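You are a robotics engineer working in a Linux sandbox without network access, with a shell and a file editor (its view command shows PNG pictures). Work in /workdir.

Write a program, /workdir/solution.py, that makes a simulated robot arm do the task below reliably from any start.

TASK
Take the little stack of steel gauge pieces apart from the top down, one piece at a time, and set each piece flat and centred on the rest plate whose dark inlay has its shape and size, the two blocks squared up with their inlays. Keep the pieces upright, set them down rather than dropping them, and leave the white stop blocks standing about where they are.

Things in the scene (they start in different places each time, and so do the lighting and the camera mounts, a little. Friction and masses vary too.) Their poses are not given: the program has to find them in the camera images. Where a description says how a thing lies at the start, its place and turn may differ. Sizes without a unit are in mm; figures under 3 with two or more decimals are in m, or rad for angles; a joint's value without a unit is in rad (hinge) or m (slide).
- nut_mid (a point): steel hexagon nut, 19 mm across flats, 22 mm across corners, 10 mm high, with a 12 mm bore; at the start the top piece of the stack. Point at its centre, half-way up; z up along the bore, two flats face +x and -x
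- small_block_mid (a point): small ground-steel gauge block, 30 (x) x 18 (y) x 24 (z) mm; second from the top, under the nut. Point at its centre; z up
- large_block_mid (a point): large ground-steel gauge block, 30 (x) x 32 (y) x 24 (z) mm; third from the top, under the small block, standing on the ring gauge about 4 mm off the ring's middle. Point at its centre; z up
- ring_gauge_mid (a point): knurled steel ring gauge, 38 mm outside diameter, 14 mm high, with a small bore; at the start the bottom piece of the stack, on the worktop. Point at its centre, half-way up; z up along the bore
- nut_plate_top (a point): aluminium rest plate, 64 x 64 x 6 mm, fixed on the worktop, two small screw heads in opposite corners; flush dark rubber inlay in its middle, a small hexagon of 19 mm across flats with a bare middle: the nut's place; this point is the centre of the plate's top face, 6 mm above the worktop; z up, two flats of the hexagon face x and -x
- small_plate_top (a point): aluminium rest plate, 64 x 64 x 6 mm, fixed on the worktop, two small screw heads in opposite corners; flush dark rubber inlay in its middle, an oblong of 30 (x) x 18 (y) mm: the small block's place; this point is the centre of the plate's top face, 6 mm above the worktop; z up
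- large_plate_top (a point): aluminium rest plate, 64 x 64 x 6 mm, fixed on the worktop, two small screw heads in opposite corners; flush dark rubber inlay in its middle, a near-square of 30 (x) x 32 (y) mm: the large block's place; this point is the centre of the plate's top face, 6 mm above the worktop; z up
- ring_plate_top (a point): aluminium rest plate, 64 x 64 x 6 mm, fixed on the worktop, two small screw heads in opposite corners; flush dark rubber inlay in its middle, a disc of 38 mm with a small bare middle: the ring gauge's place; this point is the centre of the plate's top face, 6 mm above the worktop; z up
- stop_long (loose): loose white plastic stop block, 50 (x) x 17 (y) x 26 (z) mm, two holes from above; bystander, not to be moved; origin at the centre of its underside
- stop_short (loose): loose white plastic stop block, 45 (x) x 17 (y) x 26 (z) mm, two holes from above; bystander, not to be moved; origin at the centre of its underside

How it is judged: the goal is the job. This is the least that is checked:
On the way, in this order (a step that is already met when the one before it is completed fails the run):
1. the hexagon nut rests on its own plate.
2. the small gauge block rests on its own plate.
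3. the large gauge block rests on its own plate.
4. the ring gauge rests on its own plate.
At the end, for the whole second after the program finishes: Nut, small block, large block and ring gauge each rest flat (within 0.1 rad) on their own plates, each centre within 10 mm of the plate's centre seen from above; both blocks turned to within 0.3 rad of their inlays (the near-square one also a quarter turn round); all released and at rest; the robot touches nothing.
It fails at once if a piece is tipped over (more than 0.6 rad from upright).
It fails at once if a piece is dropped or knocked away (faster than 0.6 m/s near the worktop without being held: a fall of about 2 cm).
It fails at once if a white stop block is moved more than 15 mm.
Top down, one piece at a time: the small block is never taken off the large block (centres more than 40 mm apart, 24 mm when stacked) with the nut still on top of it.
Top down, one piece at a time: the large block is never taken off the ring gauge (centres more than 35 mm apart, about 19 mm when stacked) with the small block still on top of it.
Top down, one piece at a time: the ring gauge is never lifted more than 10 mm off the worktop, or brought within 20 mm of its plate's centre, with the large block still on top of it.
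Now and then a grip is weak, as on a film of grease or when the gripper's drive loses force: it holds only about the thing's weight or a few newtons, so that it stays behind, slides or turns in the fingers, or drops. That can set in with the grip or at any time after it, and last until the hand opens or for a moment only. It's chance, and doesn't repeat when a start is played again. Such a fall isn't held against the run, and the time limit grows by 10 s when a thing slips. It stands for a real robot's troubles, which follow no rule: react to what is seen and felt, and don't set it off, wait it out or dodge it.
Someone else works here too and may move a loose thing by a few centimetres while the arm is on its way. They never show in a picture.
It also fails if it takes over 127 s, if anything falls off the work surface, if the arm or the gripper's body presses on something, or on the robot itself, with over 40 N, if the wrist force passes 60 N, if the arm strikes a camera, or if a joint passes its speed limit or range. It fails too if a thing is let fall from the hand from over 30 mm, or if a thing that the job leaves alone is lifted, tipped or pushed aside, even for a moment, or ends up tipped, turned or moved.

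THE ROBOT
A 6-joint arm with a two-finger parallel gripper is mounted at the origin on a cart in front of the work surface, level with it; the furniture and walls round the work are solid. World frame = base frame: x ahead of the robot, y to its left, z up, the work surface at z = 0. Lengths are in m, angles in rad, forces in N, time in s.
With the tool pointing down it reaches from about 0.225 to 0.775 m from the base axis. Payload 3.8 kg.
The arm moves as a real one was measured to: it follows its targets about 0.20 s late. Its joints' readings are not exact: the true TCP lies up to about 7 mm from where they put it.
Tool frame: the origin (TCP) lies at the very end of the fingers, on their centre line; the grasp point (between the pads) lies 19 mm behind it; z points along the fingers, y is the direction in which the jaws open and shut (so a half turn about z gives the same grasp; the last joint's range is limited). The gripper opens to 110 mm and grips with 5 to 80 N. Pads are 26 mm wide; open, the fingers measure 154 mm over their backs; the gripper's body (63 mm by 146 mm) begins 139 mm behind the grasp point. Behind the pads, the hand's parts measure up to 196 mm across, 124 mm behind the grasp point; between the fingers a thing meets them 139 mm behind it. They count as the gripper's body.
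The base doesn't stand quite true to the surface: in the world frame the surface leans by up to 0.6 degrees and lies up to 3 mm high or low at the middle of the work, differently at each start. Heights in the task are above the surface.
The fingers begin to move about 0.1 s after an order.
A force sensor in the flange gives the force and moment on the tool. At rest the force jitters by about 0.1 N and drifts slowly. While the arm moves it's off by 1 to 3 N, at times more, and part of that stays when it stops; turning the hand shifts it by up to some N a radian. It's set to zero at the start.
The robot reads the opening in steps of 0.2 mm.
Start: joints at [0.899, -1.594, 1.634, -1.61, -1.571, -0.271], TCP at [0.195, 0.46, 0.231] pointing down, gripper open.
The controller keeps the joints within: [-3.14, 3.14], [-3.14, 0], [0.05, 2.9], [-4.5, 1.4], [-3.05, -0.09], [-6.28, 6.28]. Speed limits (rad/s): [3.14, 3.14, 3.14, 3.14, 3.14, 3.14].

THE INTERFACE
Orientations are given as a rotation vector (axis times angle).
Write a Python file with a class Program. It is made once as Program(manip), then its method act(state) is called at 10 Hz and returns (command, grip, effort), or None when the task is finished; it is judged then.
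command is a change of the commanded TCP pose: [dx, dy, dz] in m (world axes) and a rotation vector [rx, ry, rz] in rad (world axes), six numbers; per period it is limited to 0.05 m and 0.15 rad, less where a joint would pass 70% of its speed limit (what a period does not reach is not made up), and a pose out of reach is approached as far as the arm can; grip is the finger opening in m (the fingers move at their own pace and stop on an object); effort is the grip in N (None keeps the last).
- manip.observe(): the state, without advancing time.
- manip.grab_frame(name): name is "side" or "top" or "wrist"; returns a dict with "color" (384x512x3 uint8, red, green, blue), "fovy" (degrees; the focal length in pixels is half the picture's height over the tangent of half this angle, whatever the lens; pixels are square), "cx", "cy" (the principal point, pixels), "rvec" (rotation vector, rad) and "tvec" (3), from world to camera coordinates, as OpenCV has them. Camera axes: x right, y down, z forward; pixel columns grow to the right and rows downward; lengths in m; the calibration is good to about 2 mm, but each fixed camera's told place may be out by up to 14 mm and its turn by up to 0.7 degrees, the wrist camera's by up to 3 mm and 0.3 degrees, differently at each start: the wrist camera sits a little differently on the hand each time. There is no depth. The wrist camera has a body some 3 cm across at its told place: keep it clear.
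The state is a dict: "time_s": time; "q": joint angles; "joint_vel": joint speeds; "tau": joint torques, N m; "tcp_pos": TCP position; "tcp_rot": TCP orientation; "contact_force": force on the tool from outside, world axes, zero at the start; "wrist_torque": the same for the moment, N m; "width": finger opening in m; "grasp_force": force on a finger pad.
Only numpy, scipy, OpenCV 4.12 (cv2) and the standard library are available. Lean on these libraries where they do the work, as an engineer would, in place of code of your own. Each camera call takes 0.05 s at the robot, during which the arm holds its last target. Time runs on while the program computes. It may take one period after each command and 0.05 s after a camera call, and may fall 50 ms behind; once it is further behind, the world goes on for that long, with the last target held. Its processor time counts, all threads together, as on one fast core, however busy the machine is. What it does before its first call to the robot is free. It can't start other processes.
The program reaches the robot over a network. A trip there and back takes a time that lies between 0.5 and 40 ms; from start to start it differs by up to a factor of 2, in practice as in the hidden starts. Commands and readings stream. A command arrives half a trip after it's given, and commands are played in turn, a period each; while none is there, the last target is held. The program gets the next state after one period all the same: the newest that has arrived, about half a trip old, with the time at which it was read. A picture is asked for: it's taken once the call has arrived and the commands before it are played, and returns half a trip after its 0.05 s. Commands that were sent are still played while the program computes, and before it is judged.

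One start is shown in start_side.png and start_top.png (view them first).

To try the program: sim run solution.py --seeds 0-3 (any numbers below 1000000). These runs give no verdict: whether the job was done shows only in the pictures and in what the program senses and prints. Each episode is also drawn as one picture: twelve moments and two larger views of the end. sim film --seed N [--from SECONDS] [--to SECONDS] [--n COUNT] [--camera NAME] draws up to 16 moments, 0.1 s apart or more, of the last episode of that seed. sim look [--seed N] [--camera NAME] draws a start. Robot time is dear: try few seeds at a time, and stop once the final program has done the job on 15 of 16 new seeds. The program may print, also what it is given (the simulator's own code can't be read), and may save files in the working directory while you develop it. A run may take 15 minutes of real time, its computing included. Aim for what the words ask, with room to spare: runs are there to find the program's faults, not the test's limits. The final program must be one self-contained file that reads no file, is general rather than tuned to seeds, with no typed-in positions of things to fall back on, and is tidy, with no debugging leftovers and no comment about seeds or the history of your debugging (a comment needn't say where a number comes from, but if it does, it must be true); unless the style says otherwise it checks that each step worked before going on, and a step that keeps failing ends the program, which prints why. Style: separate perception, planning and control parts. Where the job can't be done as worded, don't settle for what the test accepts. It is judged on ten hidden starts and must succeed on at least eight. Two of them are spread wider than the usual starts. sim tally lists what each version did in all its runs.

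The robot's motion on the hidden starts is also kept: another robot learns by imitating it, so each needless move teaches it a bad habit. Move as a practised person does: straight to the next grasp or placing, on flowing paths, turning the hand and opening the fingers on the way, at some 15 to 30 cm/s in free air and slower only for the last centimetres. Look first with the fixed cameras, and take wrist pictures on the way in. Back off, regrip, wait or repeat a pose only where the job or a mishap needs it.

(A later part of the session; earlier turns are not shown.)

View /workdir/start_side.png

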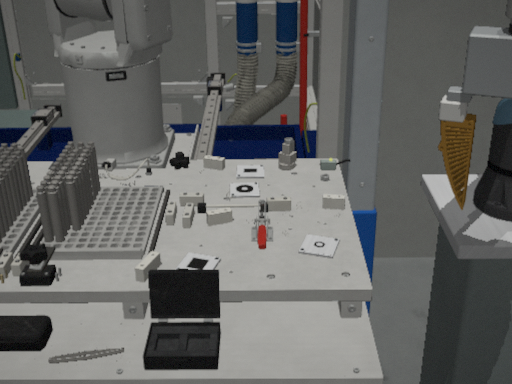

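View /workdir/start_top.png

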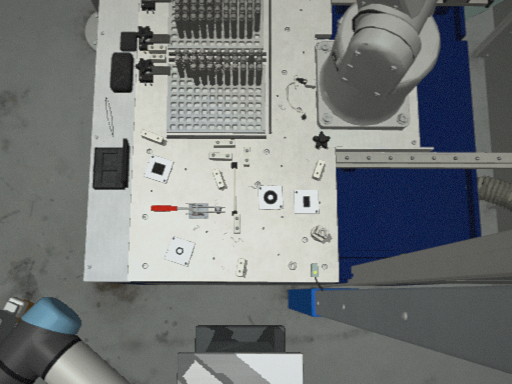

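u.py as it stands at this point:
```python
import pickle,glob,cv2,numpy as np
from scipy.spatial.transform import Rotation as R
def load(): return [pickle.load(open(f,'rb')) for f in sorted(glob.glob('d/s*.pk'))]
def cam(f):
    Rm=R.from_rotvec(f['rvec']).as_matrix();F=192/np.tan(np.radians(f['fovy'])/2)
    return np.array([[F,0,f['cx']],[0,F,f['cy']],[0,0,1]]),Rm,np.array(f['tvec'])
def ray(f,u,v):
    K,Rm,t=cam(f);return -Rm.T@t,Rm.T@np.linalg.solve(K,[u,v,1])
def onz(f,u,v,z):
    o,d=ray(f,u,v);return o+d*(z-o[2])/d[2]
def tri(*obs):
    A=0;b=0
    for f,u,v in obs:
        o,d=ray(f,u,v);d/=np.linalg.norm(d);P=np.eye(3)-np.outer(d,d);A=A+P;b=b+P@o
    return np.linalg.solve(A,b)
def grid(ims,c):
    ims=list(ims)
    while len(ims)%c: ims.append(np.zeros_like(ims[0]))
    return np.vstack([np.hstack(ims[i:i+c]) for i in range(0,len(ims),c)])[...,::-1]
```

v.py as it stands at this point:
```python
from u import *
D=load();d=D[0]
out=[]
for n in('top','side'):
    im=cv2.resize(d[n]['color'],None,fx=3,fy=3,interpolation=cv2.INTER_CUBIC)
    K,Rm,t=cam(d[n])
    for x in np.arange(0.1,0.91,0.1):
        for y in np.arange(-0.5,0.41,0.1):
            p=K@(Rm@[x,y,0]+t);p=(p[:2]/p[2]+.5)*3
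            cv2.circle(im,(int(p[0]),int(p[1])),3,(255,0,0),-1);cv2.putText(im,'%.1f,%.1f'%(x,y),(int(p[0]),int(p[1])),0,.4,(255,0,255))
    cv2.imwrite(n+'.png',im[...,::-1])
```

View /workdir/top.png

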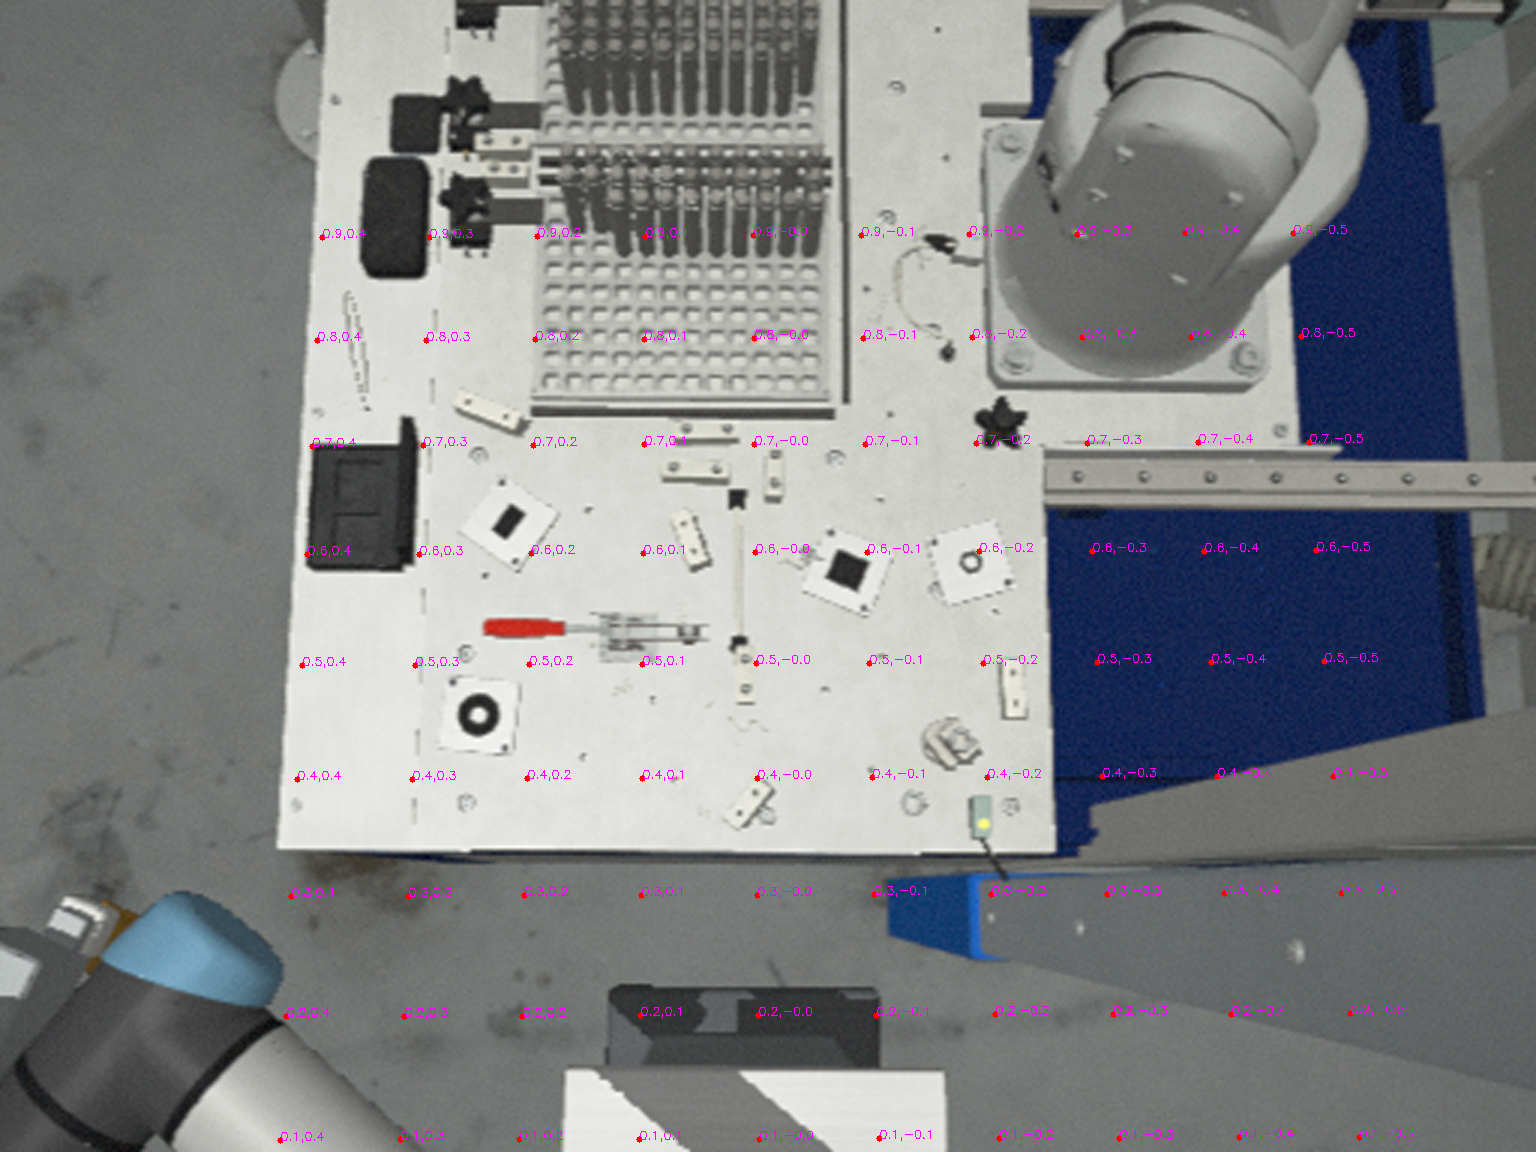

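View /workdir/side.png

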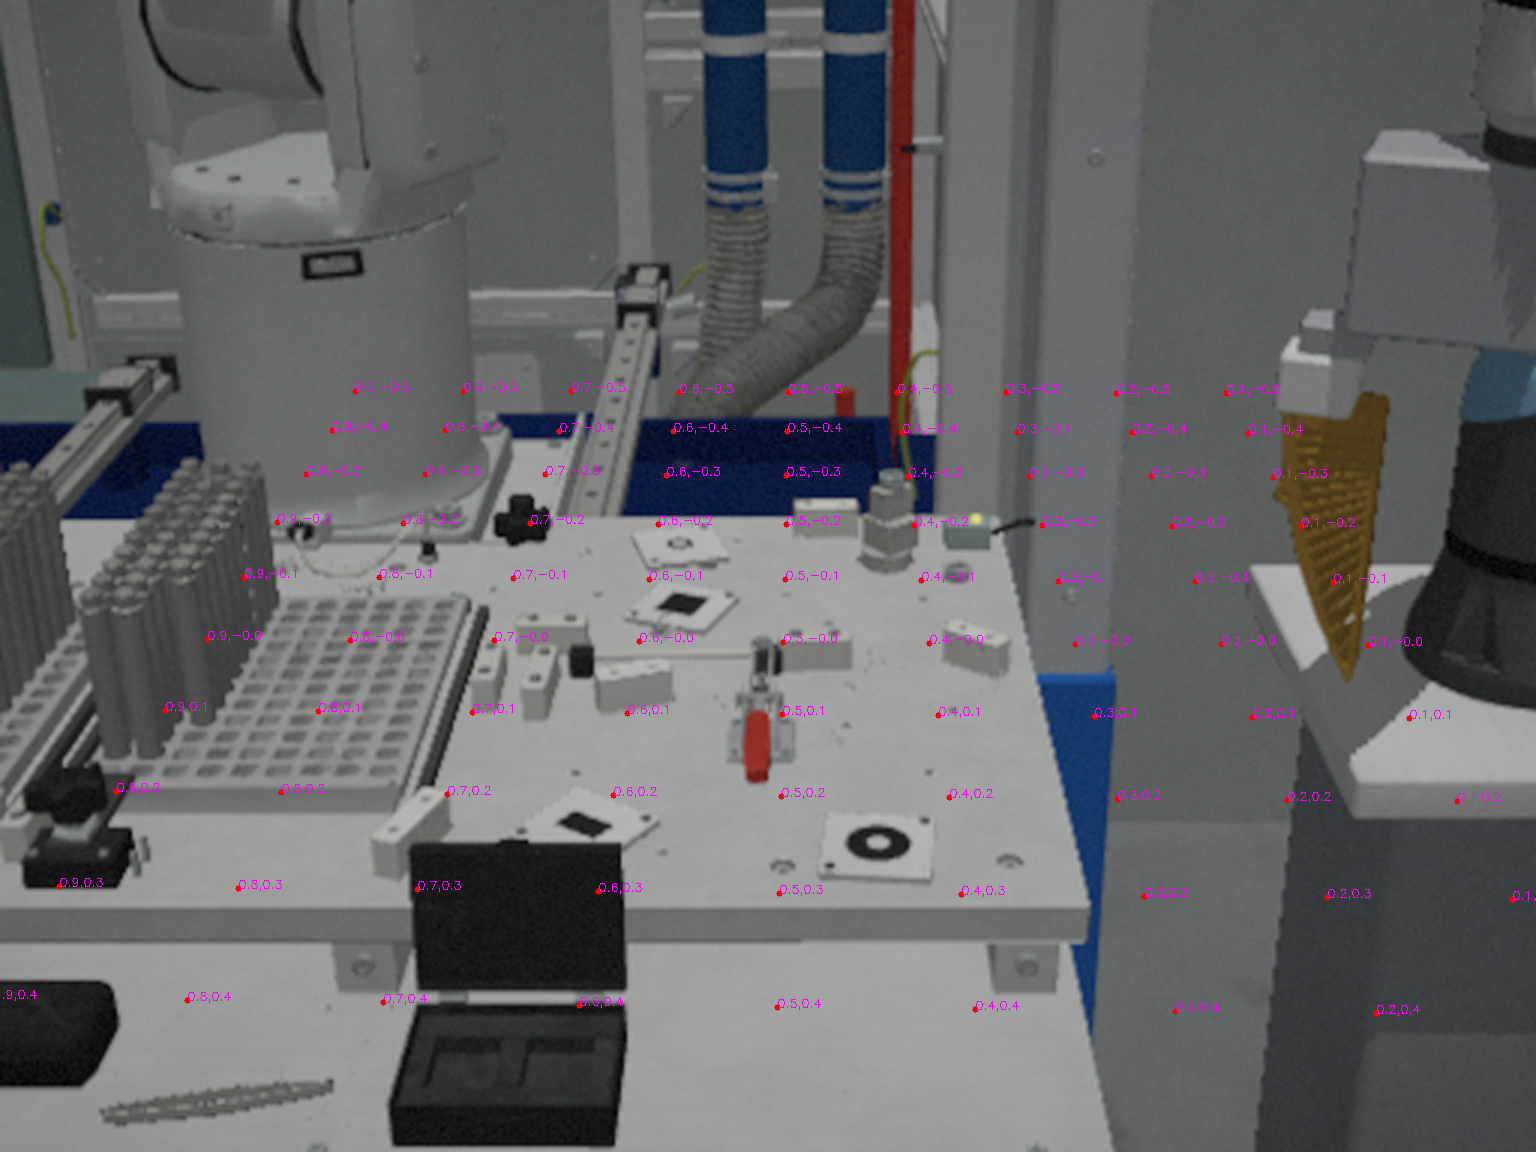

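```bash
cd /workdir; cat > v.py <<'E'
from u import *
D=load();d=D[0]
print('handle end',tri((d['top'],483/3,628/3),(d['side'],757/3,775/3)),'handle start',tri((d['top'],563/3,628/3),(d['side'],757/3,712/3)),'clamp nose',tri((d['top'],690/3,632/3),(d['side'],762/3,642/3)), 'plate', tri((d['top'],478/3,715/3),(d['side'],878/3,843/3)))
P=[(435,296),(738,133),(1516,148),(318,581),(794,689),(1446,615),(116,1102),(710,989),(1269,1124),(175,1381),(910,1555),(1441,1429)]
L=[(d['side']['tvec'],onz(d['top'],100+X%560/2,100+Y%420/2,.04)) for d,(X,Y) in zip(D,P)]
for l in L: print(l[1].round(3))
pickle.dump(L,open('lab.pk','wb'))
E
python3 v.py
cat > probe2.py <<'E'
import pickle, numpy as np, os, time
from scipy.spatial.transform import Rotation as R
class Program:
    def __init__(s, m): s.m=m; s.g=s.run(); s.log=[]; s.fr=[]
    def act(s, st):
        s.st=st
        c=next(s.g,None)
        if c is None: pickle.dump((s.log,s.fr),open('/workdir/d/p%02d.pk'%s.k,'wb'))
        else: s.log.append((st,s.p.copy(),c[1]))
        return c
    def pic(s,tag):
        f=s.m.grab_frame('wrist'); s.fr.append((tag,f,s.st,s.m.observe()))
    def go(s,p,yaw,w,T,every=0):
        p0=s.p.copy();r0=s.r;r1=R.from_euler('z',yaw)*R.from_euler('x',np.pi);dr=(r1*r0.inv()).as_rotvec();n=int(T*10);a0=0
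        for i in range(1,n+1):
            a=.5-.5*np.cos(np.pi*i/n)
            d=(np.array(p)-p0)*(a-a0);s.p=s.p+d
            if every and i%every==0 and i>n/3: s.pic('mv')
            yield np.r_[d,dr*(a-a0)],w,20
            a0=a
        s.r=r1
    def wait(s,n,w):
        for i in range(n): yield np.zeros(6),w,20
    def run(s):
        s.p=s.st['tcp_pos'].copy();s.r=R.from_rotvec(s.st['tcp_rot'])
        f=s.m.grab_frame('side');L=pickle.load(open('/workdir/lab.pk','rb'))
        s.k=int(np.argmin([np.linalg.norm(l[0]-f['tvec']) for l in L]));x,y,_=L[s.k][1];print(s.k)
        s.pic('start')
        yield from s.go([x,y+.03,.2],np.pi,.06,3,4)
        yield from s.go([x,y,.13],np.pi,.06,1,3)
        yield from s.wait(6,.06);s.pic('rest')
        yield from s.go([x,y,.095],np.pi,.04,.6)
        yield from s.wait(6,.04);s.pic('rest')
        yield from s.go([x,y,.12],np.pi/2*3,.0,2)
        yield from s.wait(6,.0);s.pic('rest')
E
sim run probe2.py --seeds 0,3,5,10 || sim run probe2.py --seeds 3-5; ls d pics
```

```text
handle end [0.51912937 0.23476416 0.03618622] handle start [0.51953185 0.16557435 0.03831874] clamp nose [0.5177799  0.05662531 0.02938493] plate [ 0.44882245  0.24389622 -0.0035868 ]
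[ 0.424 -0.166  0.04 ]
[0.594 0.153 0.04 ]
[ 0.593 -0.141  0.04 ]
[ 0.586 -0.031  0.04 ]
[0.445 0.076 0.04 ]
[ 0.547 -0.048  0.04 ]
[0.433 0.217 0.04 ]
[0.591 0.161 0.04 ]
[0.434 0.174 0.04 ]
[0.65  0.178 0.04 ]
[ 0.414 -0.069  0.04 ]
[ 0.567 -0.055  0.04 ]
seed 0: stopped at 3.00 s: the arm or the gripper's body pressed on something with over 40 N (arm forearm on door_post_c0) (3.0 s)
  peaks (forces smoothed over 0.04 s; joint_speed as a share of its limit): {'wrist_N': 4.72, 'joint_speed': 0.3}
  printed:
    0
seed 3: ran (10.32 s)
  peaks (forces smoothed over 0.04 s; joint_speed as a share of its limit): {'wrist_N': 1.61, 'joint_speed': 0.38}
  printed:
    2
seed 5: ran (10.32 s)
  peaks (forces smoothed over 0.04 s; joint_speed as a share of its limit): {'wrist_N': 1.15, 'joint_speed': 0.38}
  printed:
    4
seed 10: ran (10.32 s)
  peaks (forces smoothed over 0.04 s; joint_speed as a share of its limit): {'wrist_N': 1.42, 'joint_speed': 0.38}
  printed:
    11
seed 0 drawn, picture: /workdir/pics/film_16_0.png
seed 3 drawn, picture: /workdir/pics/film_16_3.png
seed 5 drawn, picture: /workdir/pics/film_16_5.png
seed 10 drawn, picture: /workdir/pics/film_16_10.png
4 run
d:
p02.pk
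p04.pk
p11.pk
s00_865.pk
s01_866.pk
s02_911.pk
s03_910.pk
s04_913.pk
s05_912.pk
s06_942.pk
s07_945.pk
s08_948.pk
s09_951.pk
s10_977.pk
s11_974.pk

pics:
film_16_0.png
film_16_10.png
film_16_3.png
film_16_5.png
```

View /workdir/pics/film_16_0.png

```bash
cd /workdir; cat > v.py <<'E'
from u import *
ims=[]
for k in (2,4,11):
    log,fr=pickle.load(open('d/p%02d.pk'%k,'rb'))
    print([(f[0],round(f[2]['time_s'],2),round(f[3]['time_s'],2)) for f in fr])
    ims+=[fr[i][1]['color'] for i in (4,5,-3,-2)]
cv2.imwrite('w.png',grid(ims,4))
np.set_printoptions(precision=4,suppress=True,linewidth=200)
for st,p,w in log: print('%.3f'%st['time_s'],p,st['tcp_pos'],w,round(st['width'],4),st['contact_force'].round(2))
for t,f,a,b in fr:
    K,Rm,tv=cam(f);Rt=R.from_rotvec(b['tcp_rot']).as_matrix();print(Rt.T@(-Rm.T@tv-b['tcp_pos']),-Rm.T@tv)
E
python3 v.py
```

View /workdir/w.png

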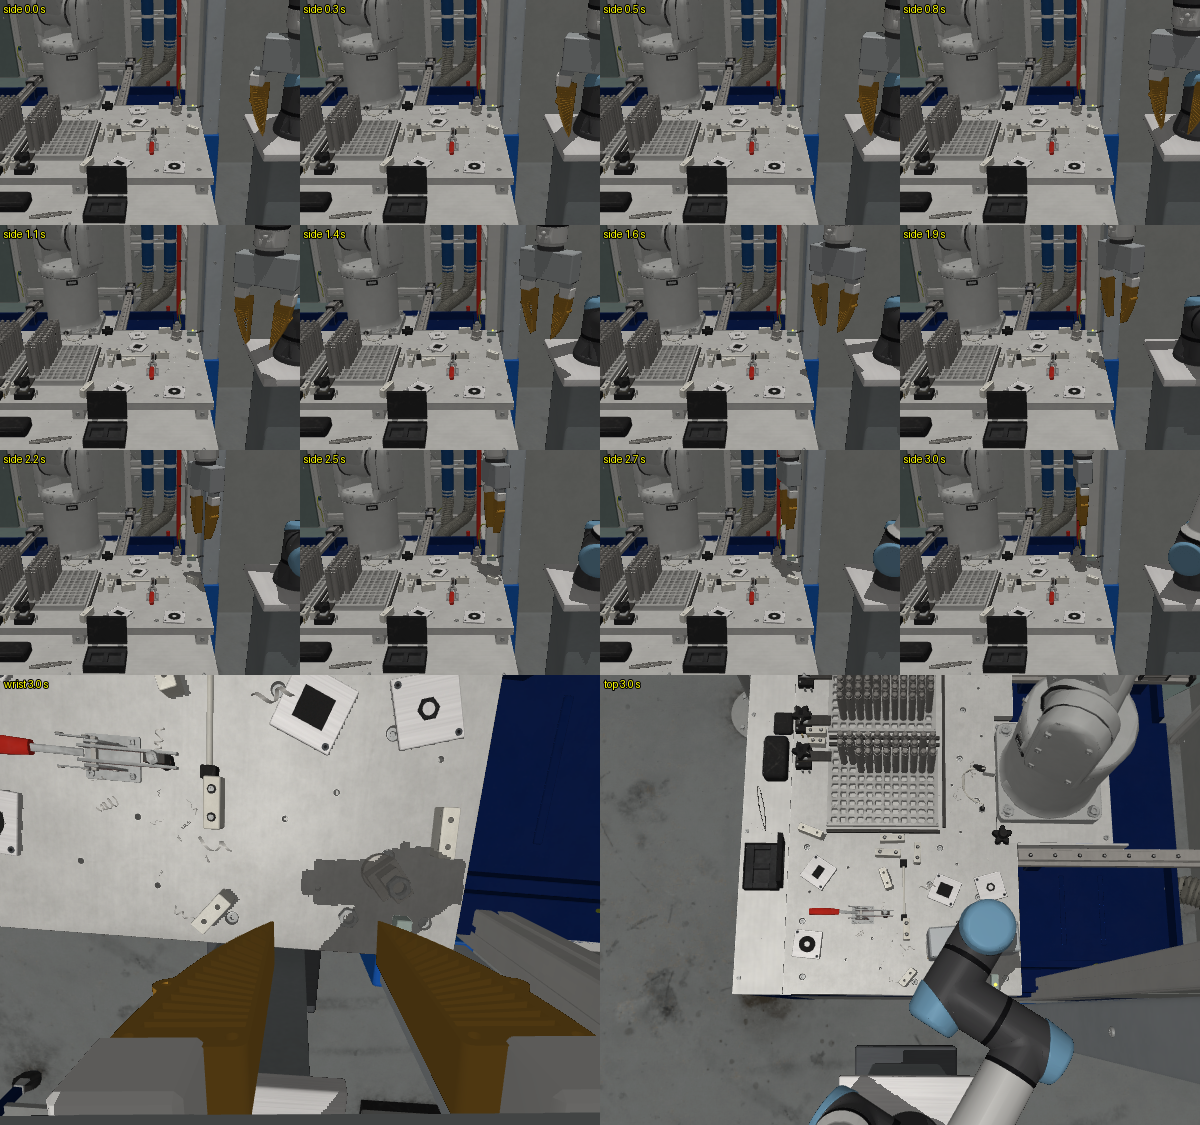

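```text
[('start', 0.0, 0.1), ('mv', 1.2, 1.26), ('mv', 1.66, 1.71), ('mv', 2.11, 2.16), ('mv', 2.56, 2.61), ('mv', 3.01, 3.06), ('mv', 3.86, 3.91), ('mv', 4.21, 4.27), ('rest', 5.07, 5.12), ('rest', 6.32, 6.37), ('rest', 8.97, 9.02)]
[('start', 0.0, 0.1), ('mv', 1.2, 1.25), ('mv', 1.65, 1.71), ('mv', 2.11, 2.16), ('mv', 2.56, 2.61), ('mv', 3.01, 3.06), ('mv', 3.86, 3.91), ('mv', 4.21, 4.26), ('rest', 5.06, 5.12), ('rest', 6.32, 6.37), ('rest', 8.97, 9.02)]
[('start', 0.0, 0.1), ('mv', 1.2, 1.26), ('mv', 1.66, 1.71), ('mv', 2.11, 2.16), ('mv', 2.56, 2.61), ('mv', 3.01, 3.06), ('mv', 3.86, 3.91), ('mv', 4.21, 4.27), ('rest', 5.07, 5.12), ('rest', 6.32, 6.37), ('rest', 8.97, 9.02)]
0.000 [0.1961 0.459  0.231 ] [0.1951 0.4604 0.2311] 0.06 0.1104 [0. 0. 0.]
0.200 [0.1991 0.4551 0.2307] [0.1951 0.4603 0.2311] 0.06 0.1104 [ 0.08  0.02 -0.19]
0.300 [0.2042 0.4485 0.2303] [0.1956 0.4596 0.2311] 0.06 0.0845 [-0.72  0.44  0.21]
0.400 [0.2111 0.4394 0.2297] [0.1973 0.4574 0.2309] 0.06 0.0631 [-1.03  0.33  0.01]
0.500 [0.22   0.4279 0.229 ] [0.2008 0.453  0.2306] 0.06 0.0603 [-0.7   0.33  1.11]
0.600 [0.2306 0.4141 0.2281] [0.2061 0.4462 0.2302] 0.06 0.0601 [-0.72  1.11  0.39]
0.700 [0.2429 0.3981 0.2271] [0.2133 0.437  0.2297] 0.06 0.0601 [ 0.33  0.67 -0.62]
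0.800 [0.2566 0.3801 0.2259] [0.2223 0.4254 0.2289] 0.06 0.0601 [-1.5   0.58 -0.53]
0.900 [0.2718 0.3604 0.2247] [0.2331 0.4116 0.2281] 0.06 0.0601 [-0.79  1.86 -0.17]
1.000 [0.2881 0.3391 0.2233] [0.2456 0.3956 0.2271] 0.06 0.0601 [ 0.07  0.57 -0.28]
1.100 [0.3055 0.3165 0.2219] [0.2595 0.3777 0.2259] 0.06 0.0601 [ 0.77  1.25 -0.87]
1.200 [0.3237 0.2928 0.2203] [0.2748 0.3581 0.2247] 0.06 0.0601 [ 0.21  2.27 -0.38]
1.358 [0.3425 0.2683 0.2188] [0.2974 0.3285 0.2227] 0.06 0.0601 [0.65 1.39 1.54]
1.458 [0.3617 0.2432 0.2172] [0.311  0.3108 0.2215] 0.06 0.0601 [ 0.   -0.06 -0.29]
1.558 [0.3812 0.2179 0.2155] [0.3276 0.2896 0.2202] 0.06 0.0601 [-0.34  1.71 -0.96]
1.658 [0.4006 0.1925 0.2139] [0.3457 0.2664 0.2187] 0.06 0.0601 [ 0.45  2.19 -0.41]
1.808 [0.4199 0.1674 0.2123] [0.371  0.2332 0.2165] 0.06 0.0601 [0.35 1.44 0.11]
1.908 [0.4387 0.1429 0.2107] [0.3865 0.213  0.2152] 0.06 0.0601 [ 0.46  2.8  -0.9 ]
2.008 [0.4569 0.1192 0.2092] [0.4041 0.1903 0.2139] 0.06 0.0601 [ 0.67  2.11 -0.48]
2.108 [0.4742 0.0966 0.2078] [0.4224 0.1666 0.2124] 0.06 0.0601 [ 1.43  2.2  -1.28]
2.258 [0.4906 0.0753 0.2064] [0.4468 0.1342 0.2102] 0.06 0.0601 [0.7  2.15 0.09]
2.358 [0.5057 0.0556 0.2051] [0.4611 0.1154 0.2091] 0.06 0.0601 [1.   1.72 0.13]
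2.458 [0.5195 0.0376 0.204 ] [0.4765 0.0953 0.2079] 0.06 0.0601 [1.25 2.07 0.08]
2.558 [0.5317 0.0217 0.203 ] [0.4919 0.0752 0.2066] 0.06 0.0601 [1.53 1.48 1.59]
2.708 [0.5423 0.0078 0.2021] [0.5113 0.0493 0.2049] 0.06 0.0601 [ 1.56  2.27 -0.37]
2.808 [ 0.5512 -0.0037  0.2013] [0.5219 0.0353 0.204 ] 0.06 0.0601 [ 2.09  4.2  -0.6 ]
2.908 [ 0.5582 -0.0128  0.2008] [0.5326 0.0213 0.2031] 0.06 0.0601 [2.08 2.67 0.29]
3.008 [ 0.5632 -0.0194  0.2003] [0.5424 0.0084 0.2023] 0.06 0.0601 [ 2.45  2.47 -0.52]
3.158 [ 0.5663 -0.0233  0.2001] [ 0.5535 -0.0064  0.2012] 0.06 0.0601 [ 1.67  1.68 -0.14]
3.258 [ 0.5673 -0.0247  0.2   ] [ 0.5586 -0.0131  0.2008] 0.06 0.0601 [2.   2.85 0.4 ]
3.358 [ 0.5673 -0.0254  0.1983] [ 0.5626 -0.0185  0.2005] 0.06 0.0601 [ 2.26  2.26 -0.89]
3.458 [ 0.5673 -0.0275  0.1933] [ 0.5652 -0.022   0.2001] 0.06 0.0601 [ 2.62  2.48 -0.06]
3.558 [ 0.5673 -0.0308  0.1856] [ 0.5665 -0.024   0.1992] 0.06 0.0601 [ 2.91  2.92 -1.21]
3.658 [ 0.5673 -0.035   0.1758] [ 0.5671 -0.0259  0.1963] 0.06 0.0601 [2.7  2.2  0.78]
3.758 [ 0.5673 -0.0397  0.165 ] [ 0.5673 -0.0284  0.1911] 0.06 0.0601 [3.59 2.31 2.29]
3.858 [ 0.5673 -0.0443  0.1542] [ 0.5674 -0.0317  0.1834] 0.06 0.0601 [2.02 1.85 0.83]
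4.008 [ 0.5673 -0.0485  0.1444] [ 0.5674 -0.0372  0.1707] 0.06 0.0601 [2.06 2.93 0.43]
4.108 [ 0.5673 -0.0518  0.1367] [ 0.5675 -0.0408  0.1625] 0.06 0.0601 [ 3.08  3.37 -0.63]
4.208 [ 0.5673 -0.0539  0.1317] [ 0.5674 -0.0447  0.1533] 0.06 0.0601 [ 1.94  3.18 -0.04]
4.367 [ 0.5673 -0.0547  0.13  ] [ 0.5673 -0.0498  0.1413] 0.06 0.0601 [ 2.12  2.25 -0.92]
4.467 [ 0.5673 -0.0547  0.13  ] [ 0.5673 -0.0519  0.1364] 0.06 0.0601 [1.83 1.56 0.39]
4.567 [ 0.5673 -0.0547  0.13  ] [ 0.5673 -0.0534  0.1329] 0.06 0.0601 [ 1.51  1.79 -0.02]
4.667 [ 0.5673 -0.0547  0.13  ] [ 0.5672 -0.0541  0.1311] 0.06 0.0601 [ 1.86  2.3  -0.45]
4.767 [ 0.5673 -0.0547  0.13  ] [ 0.5673 -0.0545  0.1304] 0.06 0.0601 [ 1.38  2.51 -0.8 ]
4.867 [ 0.5673 -0.0547  0.13  ] [ 0.5673 -0.0546  0.1302] 0.06 0.0601 [ 1.4   2.52 -0.38]
4.967 [ 0.5673 -0.0547  0.13  ] [ 0.5673 -0.0546  0.1301] 0.06 0.0601 [ 1.54  2.43 -0.34]
5.067 [ 0.5673 -0.0547  0.1277] [ 0.5673 -0.0546  0.1301] 0.04 0.0601 [ 1.61  2.31 -0.57]
5.217 [ 0.5673 -0.0547  0.1213] [ 0.5673 -0.0547  0.1299] 0.04 0.0601 [ 1.61  2.34 -0.26]
5.317 [ 0.5673 -0.0547  0.1125] [ 0.5673 -0.0547  0.1288] 0.04 0.0438 [2.64 2.16 0.1 ]
5.417 [ 0.5673 -0.0547  0.1038] [ 0.5674 -0.0547  0.1252] 0.04 0.0405 [ 3.08  2.92 -0.01]
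5.517 [ 0.5673 -0.0547  0.0973] [ 0.5675 -0.0547  0.119 ] 0.04 0.04 [2.39 3.34 0.27]
5.617 [ 0.5673 -0.0547  0.095 ] [ 0.5674 -0.0547  0.1114] 0.04 0.04 [1.75 2.37 0.31]
5.717 [ 0.5673 -0.0547  0.095 ] [ 0.5673 -0.0547  0.1042] 0.04 0.04 [ 2.19  2.16 -0.33]
5.817 [ 0.5673 -0.0547  0.095 ] [ 0.5673 -0.0547  0.0991] 0.04 0.04 [ 1.88  2.44 -0.5 ]
5.917 [ 0.5673 -0.0547  0.095 ] [ 0.5672 -0.0546  0.0966] 0.04 0.04 [ 2.91  2.98 -0.25]
6.017 [ 0.5673 -0.0547  0.095 ] [ 0.5673 -0.0546  0.0956] 0.04 0.04 [ 2.89  2.83 -0.17]
6.117 [ 0.5673 -0.0547  0.095 ] [ 0.5673 -0.0547  0.0953] 0.04 0.04 [ 2.73  2.71 -0.5 ]
6.217 [ 0.5673 -0.0547  0.095 ] [ 0.5673 -0.0547  0.0951] 0.04 0.04 [ 2.4   2.68 -0.23]
6.317 [ 0.5673 -0.0547  0.0952] [ 0.5673 -0.0547  0.0951] 0.0 0.04 [ 2.82  2.52 -0.43]
6.467 [ 0.5673 -0.0547  0.0956] [ 0.5673 -0.0546  0.095 ] 0.0 0.04 [ 2.27  2.9  -0.02]
6.567 [ 0.5673 -0.0547  0.0964] [ 0.5673 -0.0546  0.0951] 0.0 0.0143 [ 2.6   2.65 -0.04]
6.667 [ 0.5673 -0.0547  0.0974] [ 0.5673 -0.0547  0.0954] 0.0 0.0018 [ 2.17  1.71 -0.03]
6.767 [ 0.5673 -0.0547  0.0987] [ 0.5673 -0.0546  0.0959] 0.0 0.0004 [1.96 1.95 0.17]
6.867 [ 0.5673 -0.0547  0.1002] [ 0.5673 -0.0547  0.0966] 0.0 0.0004 [1.21 2.37 0.3 ]
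6.967 [ 0.5673 -0.0547  0.1018] [ 0.5673 -0.0547  0.0977] 0.0 0.0004 [ 2.14  2.07 -0.49]
7.067 [ 0.5673 -0.0547  0.1036] [ 0.5673 -0.0547  0.0989] 0.0 0.0004 [ 2.09  2.25 -0.62]
7.167 [ 0.5673 -0.0547  0.1055] [ 0.5673 -0.0546  0.1004] 0.0 0.0004 [ 1.14  1.54 -1.48]
7.267 [ 0.5673 -0.0547  0.1075] [ 0.5673 -0.0547  0.1021] 0.0 0.0004 [0.65 0.38 0.11]
7.367 [ 0.5673 -0.0547  0.1095] [ 0.5673 -0.0547  0.1039] 0.0 0.0004 [ 0.2   1.78 -0.43]
7.467 [ 0.5673 -0.0547  0.1114] [ 0.5673 -0.0547  0.1058] 0.0 0.0004 [ 0.47  2.51 -0.6 ]
7.567 [ 0.5673 -0.0547  0.1132] [ 0.5673 -0.0546  0.1077] 0.0 0.0004 [-0.69  1.13 -0.22]
7.667 [ 0.5673 -0.0547  0.1148] [ 0.5673 -0.0547  0.1096] 0.0 0.0004 [ 0.92  0.21 -0.19]
7.767 [ 0.5673 -0.0547  0.1163] [ 0.5673 -0.0547  0.1115] 0.0 0.0004 [-0.26  0.01 -0.34]
7.867 [ 0.5673 -0.0547  0.1176] [ 0.5673 -0.0546  0.1132] 0.0 0.0004 [-0.18 -0.85 -0.08]
7.967 [ 0.5673 -0.0547  0.1186] [ 0.5673 -0.0547  0.1148] 0.0 0.0004 [-0.59 -1.67  0.22]
8.067 [ 0.5673 -0.0547  0.1194] [ 0.5673 -0.0547  0.1163] 0.0 0.0004 [-0.44 -1.3  -0.37]
8.167 [ 0.5673 -0.0547  0.1198] [ 0.5673 -0.0546  0.1176] 0.0 0.0004 [-0.5   0.01  0.82]
8.267 [ 0.5673 -0.0547  0.12  ] [ 0.5673 -0.0547  0.1186] 0.0 0.0004 [ 0.06 -0.24 -0.26]
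8.367 [ 0.5673 -0.0547  0.12  ] [ 0.5673 -0.0546  0.1193] 0.0 0.0004 [-0.49 -1.08  0.18]
8.467 [ 0.5673 -0.0547  0.12  ] [ 0.5673 -0.0547  0.1197] 0.0 0.0004 [-0.25 -1.13  0.1 ]
8.567 [ 0.5673 -0.0547  0.12  ] [ 0.5673 -0.0546  0.1199] 0.0 0.0004 [-0.67 -1.53 -0.16]
8.667 [ 0.5673 -0.0547  0.12  ] [ 0.5673 -0.0547  0.12  ] 0.0 0.0004 [-0.61 -1.54  0.73]
8.767 [ 0.5673 -0.0547  0.12  ] [ 0.5673 -0.0547  0.12  ] 0.0 0.0004 [-1.19 -1.56  0.39]
8.867 [ 0.5673 -0.0547  0.12  ] [ 0.5673 -0.0547  0.12  ] 0.0 0.0004 [-0.98 -1.2   0.3 ]
[-0.0753  0.0138 -0.2208] [0.2117 0.5351 0.4519]
[-0.0784  0.0309 -0.2216] [0.3092 0.4265 0.4454]
[-0.075   0.0313 -0.2216] [0.3944 0.3254 0.4395]
[-0.0715  0.0307 -0.2215] [0.4838 0.2122 0.4332]
[-0.0698  0.0267 -0.2214] [0.5618 0.1064 0.4274]
[-0.0711  0.0209 -0.2212] [0.6163 0.0281 0.4231]
[-0.0752  0.0158 -0.2253] [ 0.6426 -0.0179  0.4043]
[-0.0753  0.016  -0.226 ] [ 0.6427 -0.0309  0.3741]
[-0.0753  0.0138 -0.2208] [ 0.6426 -0.0409  0.3508]
[-0.0753  0.0138 -0.2208] [ 0.6426 -0.0409  0.3159]
[-0.0753  0.0138 -0.2208] [0.5535 0.0206 0.3408]
```

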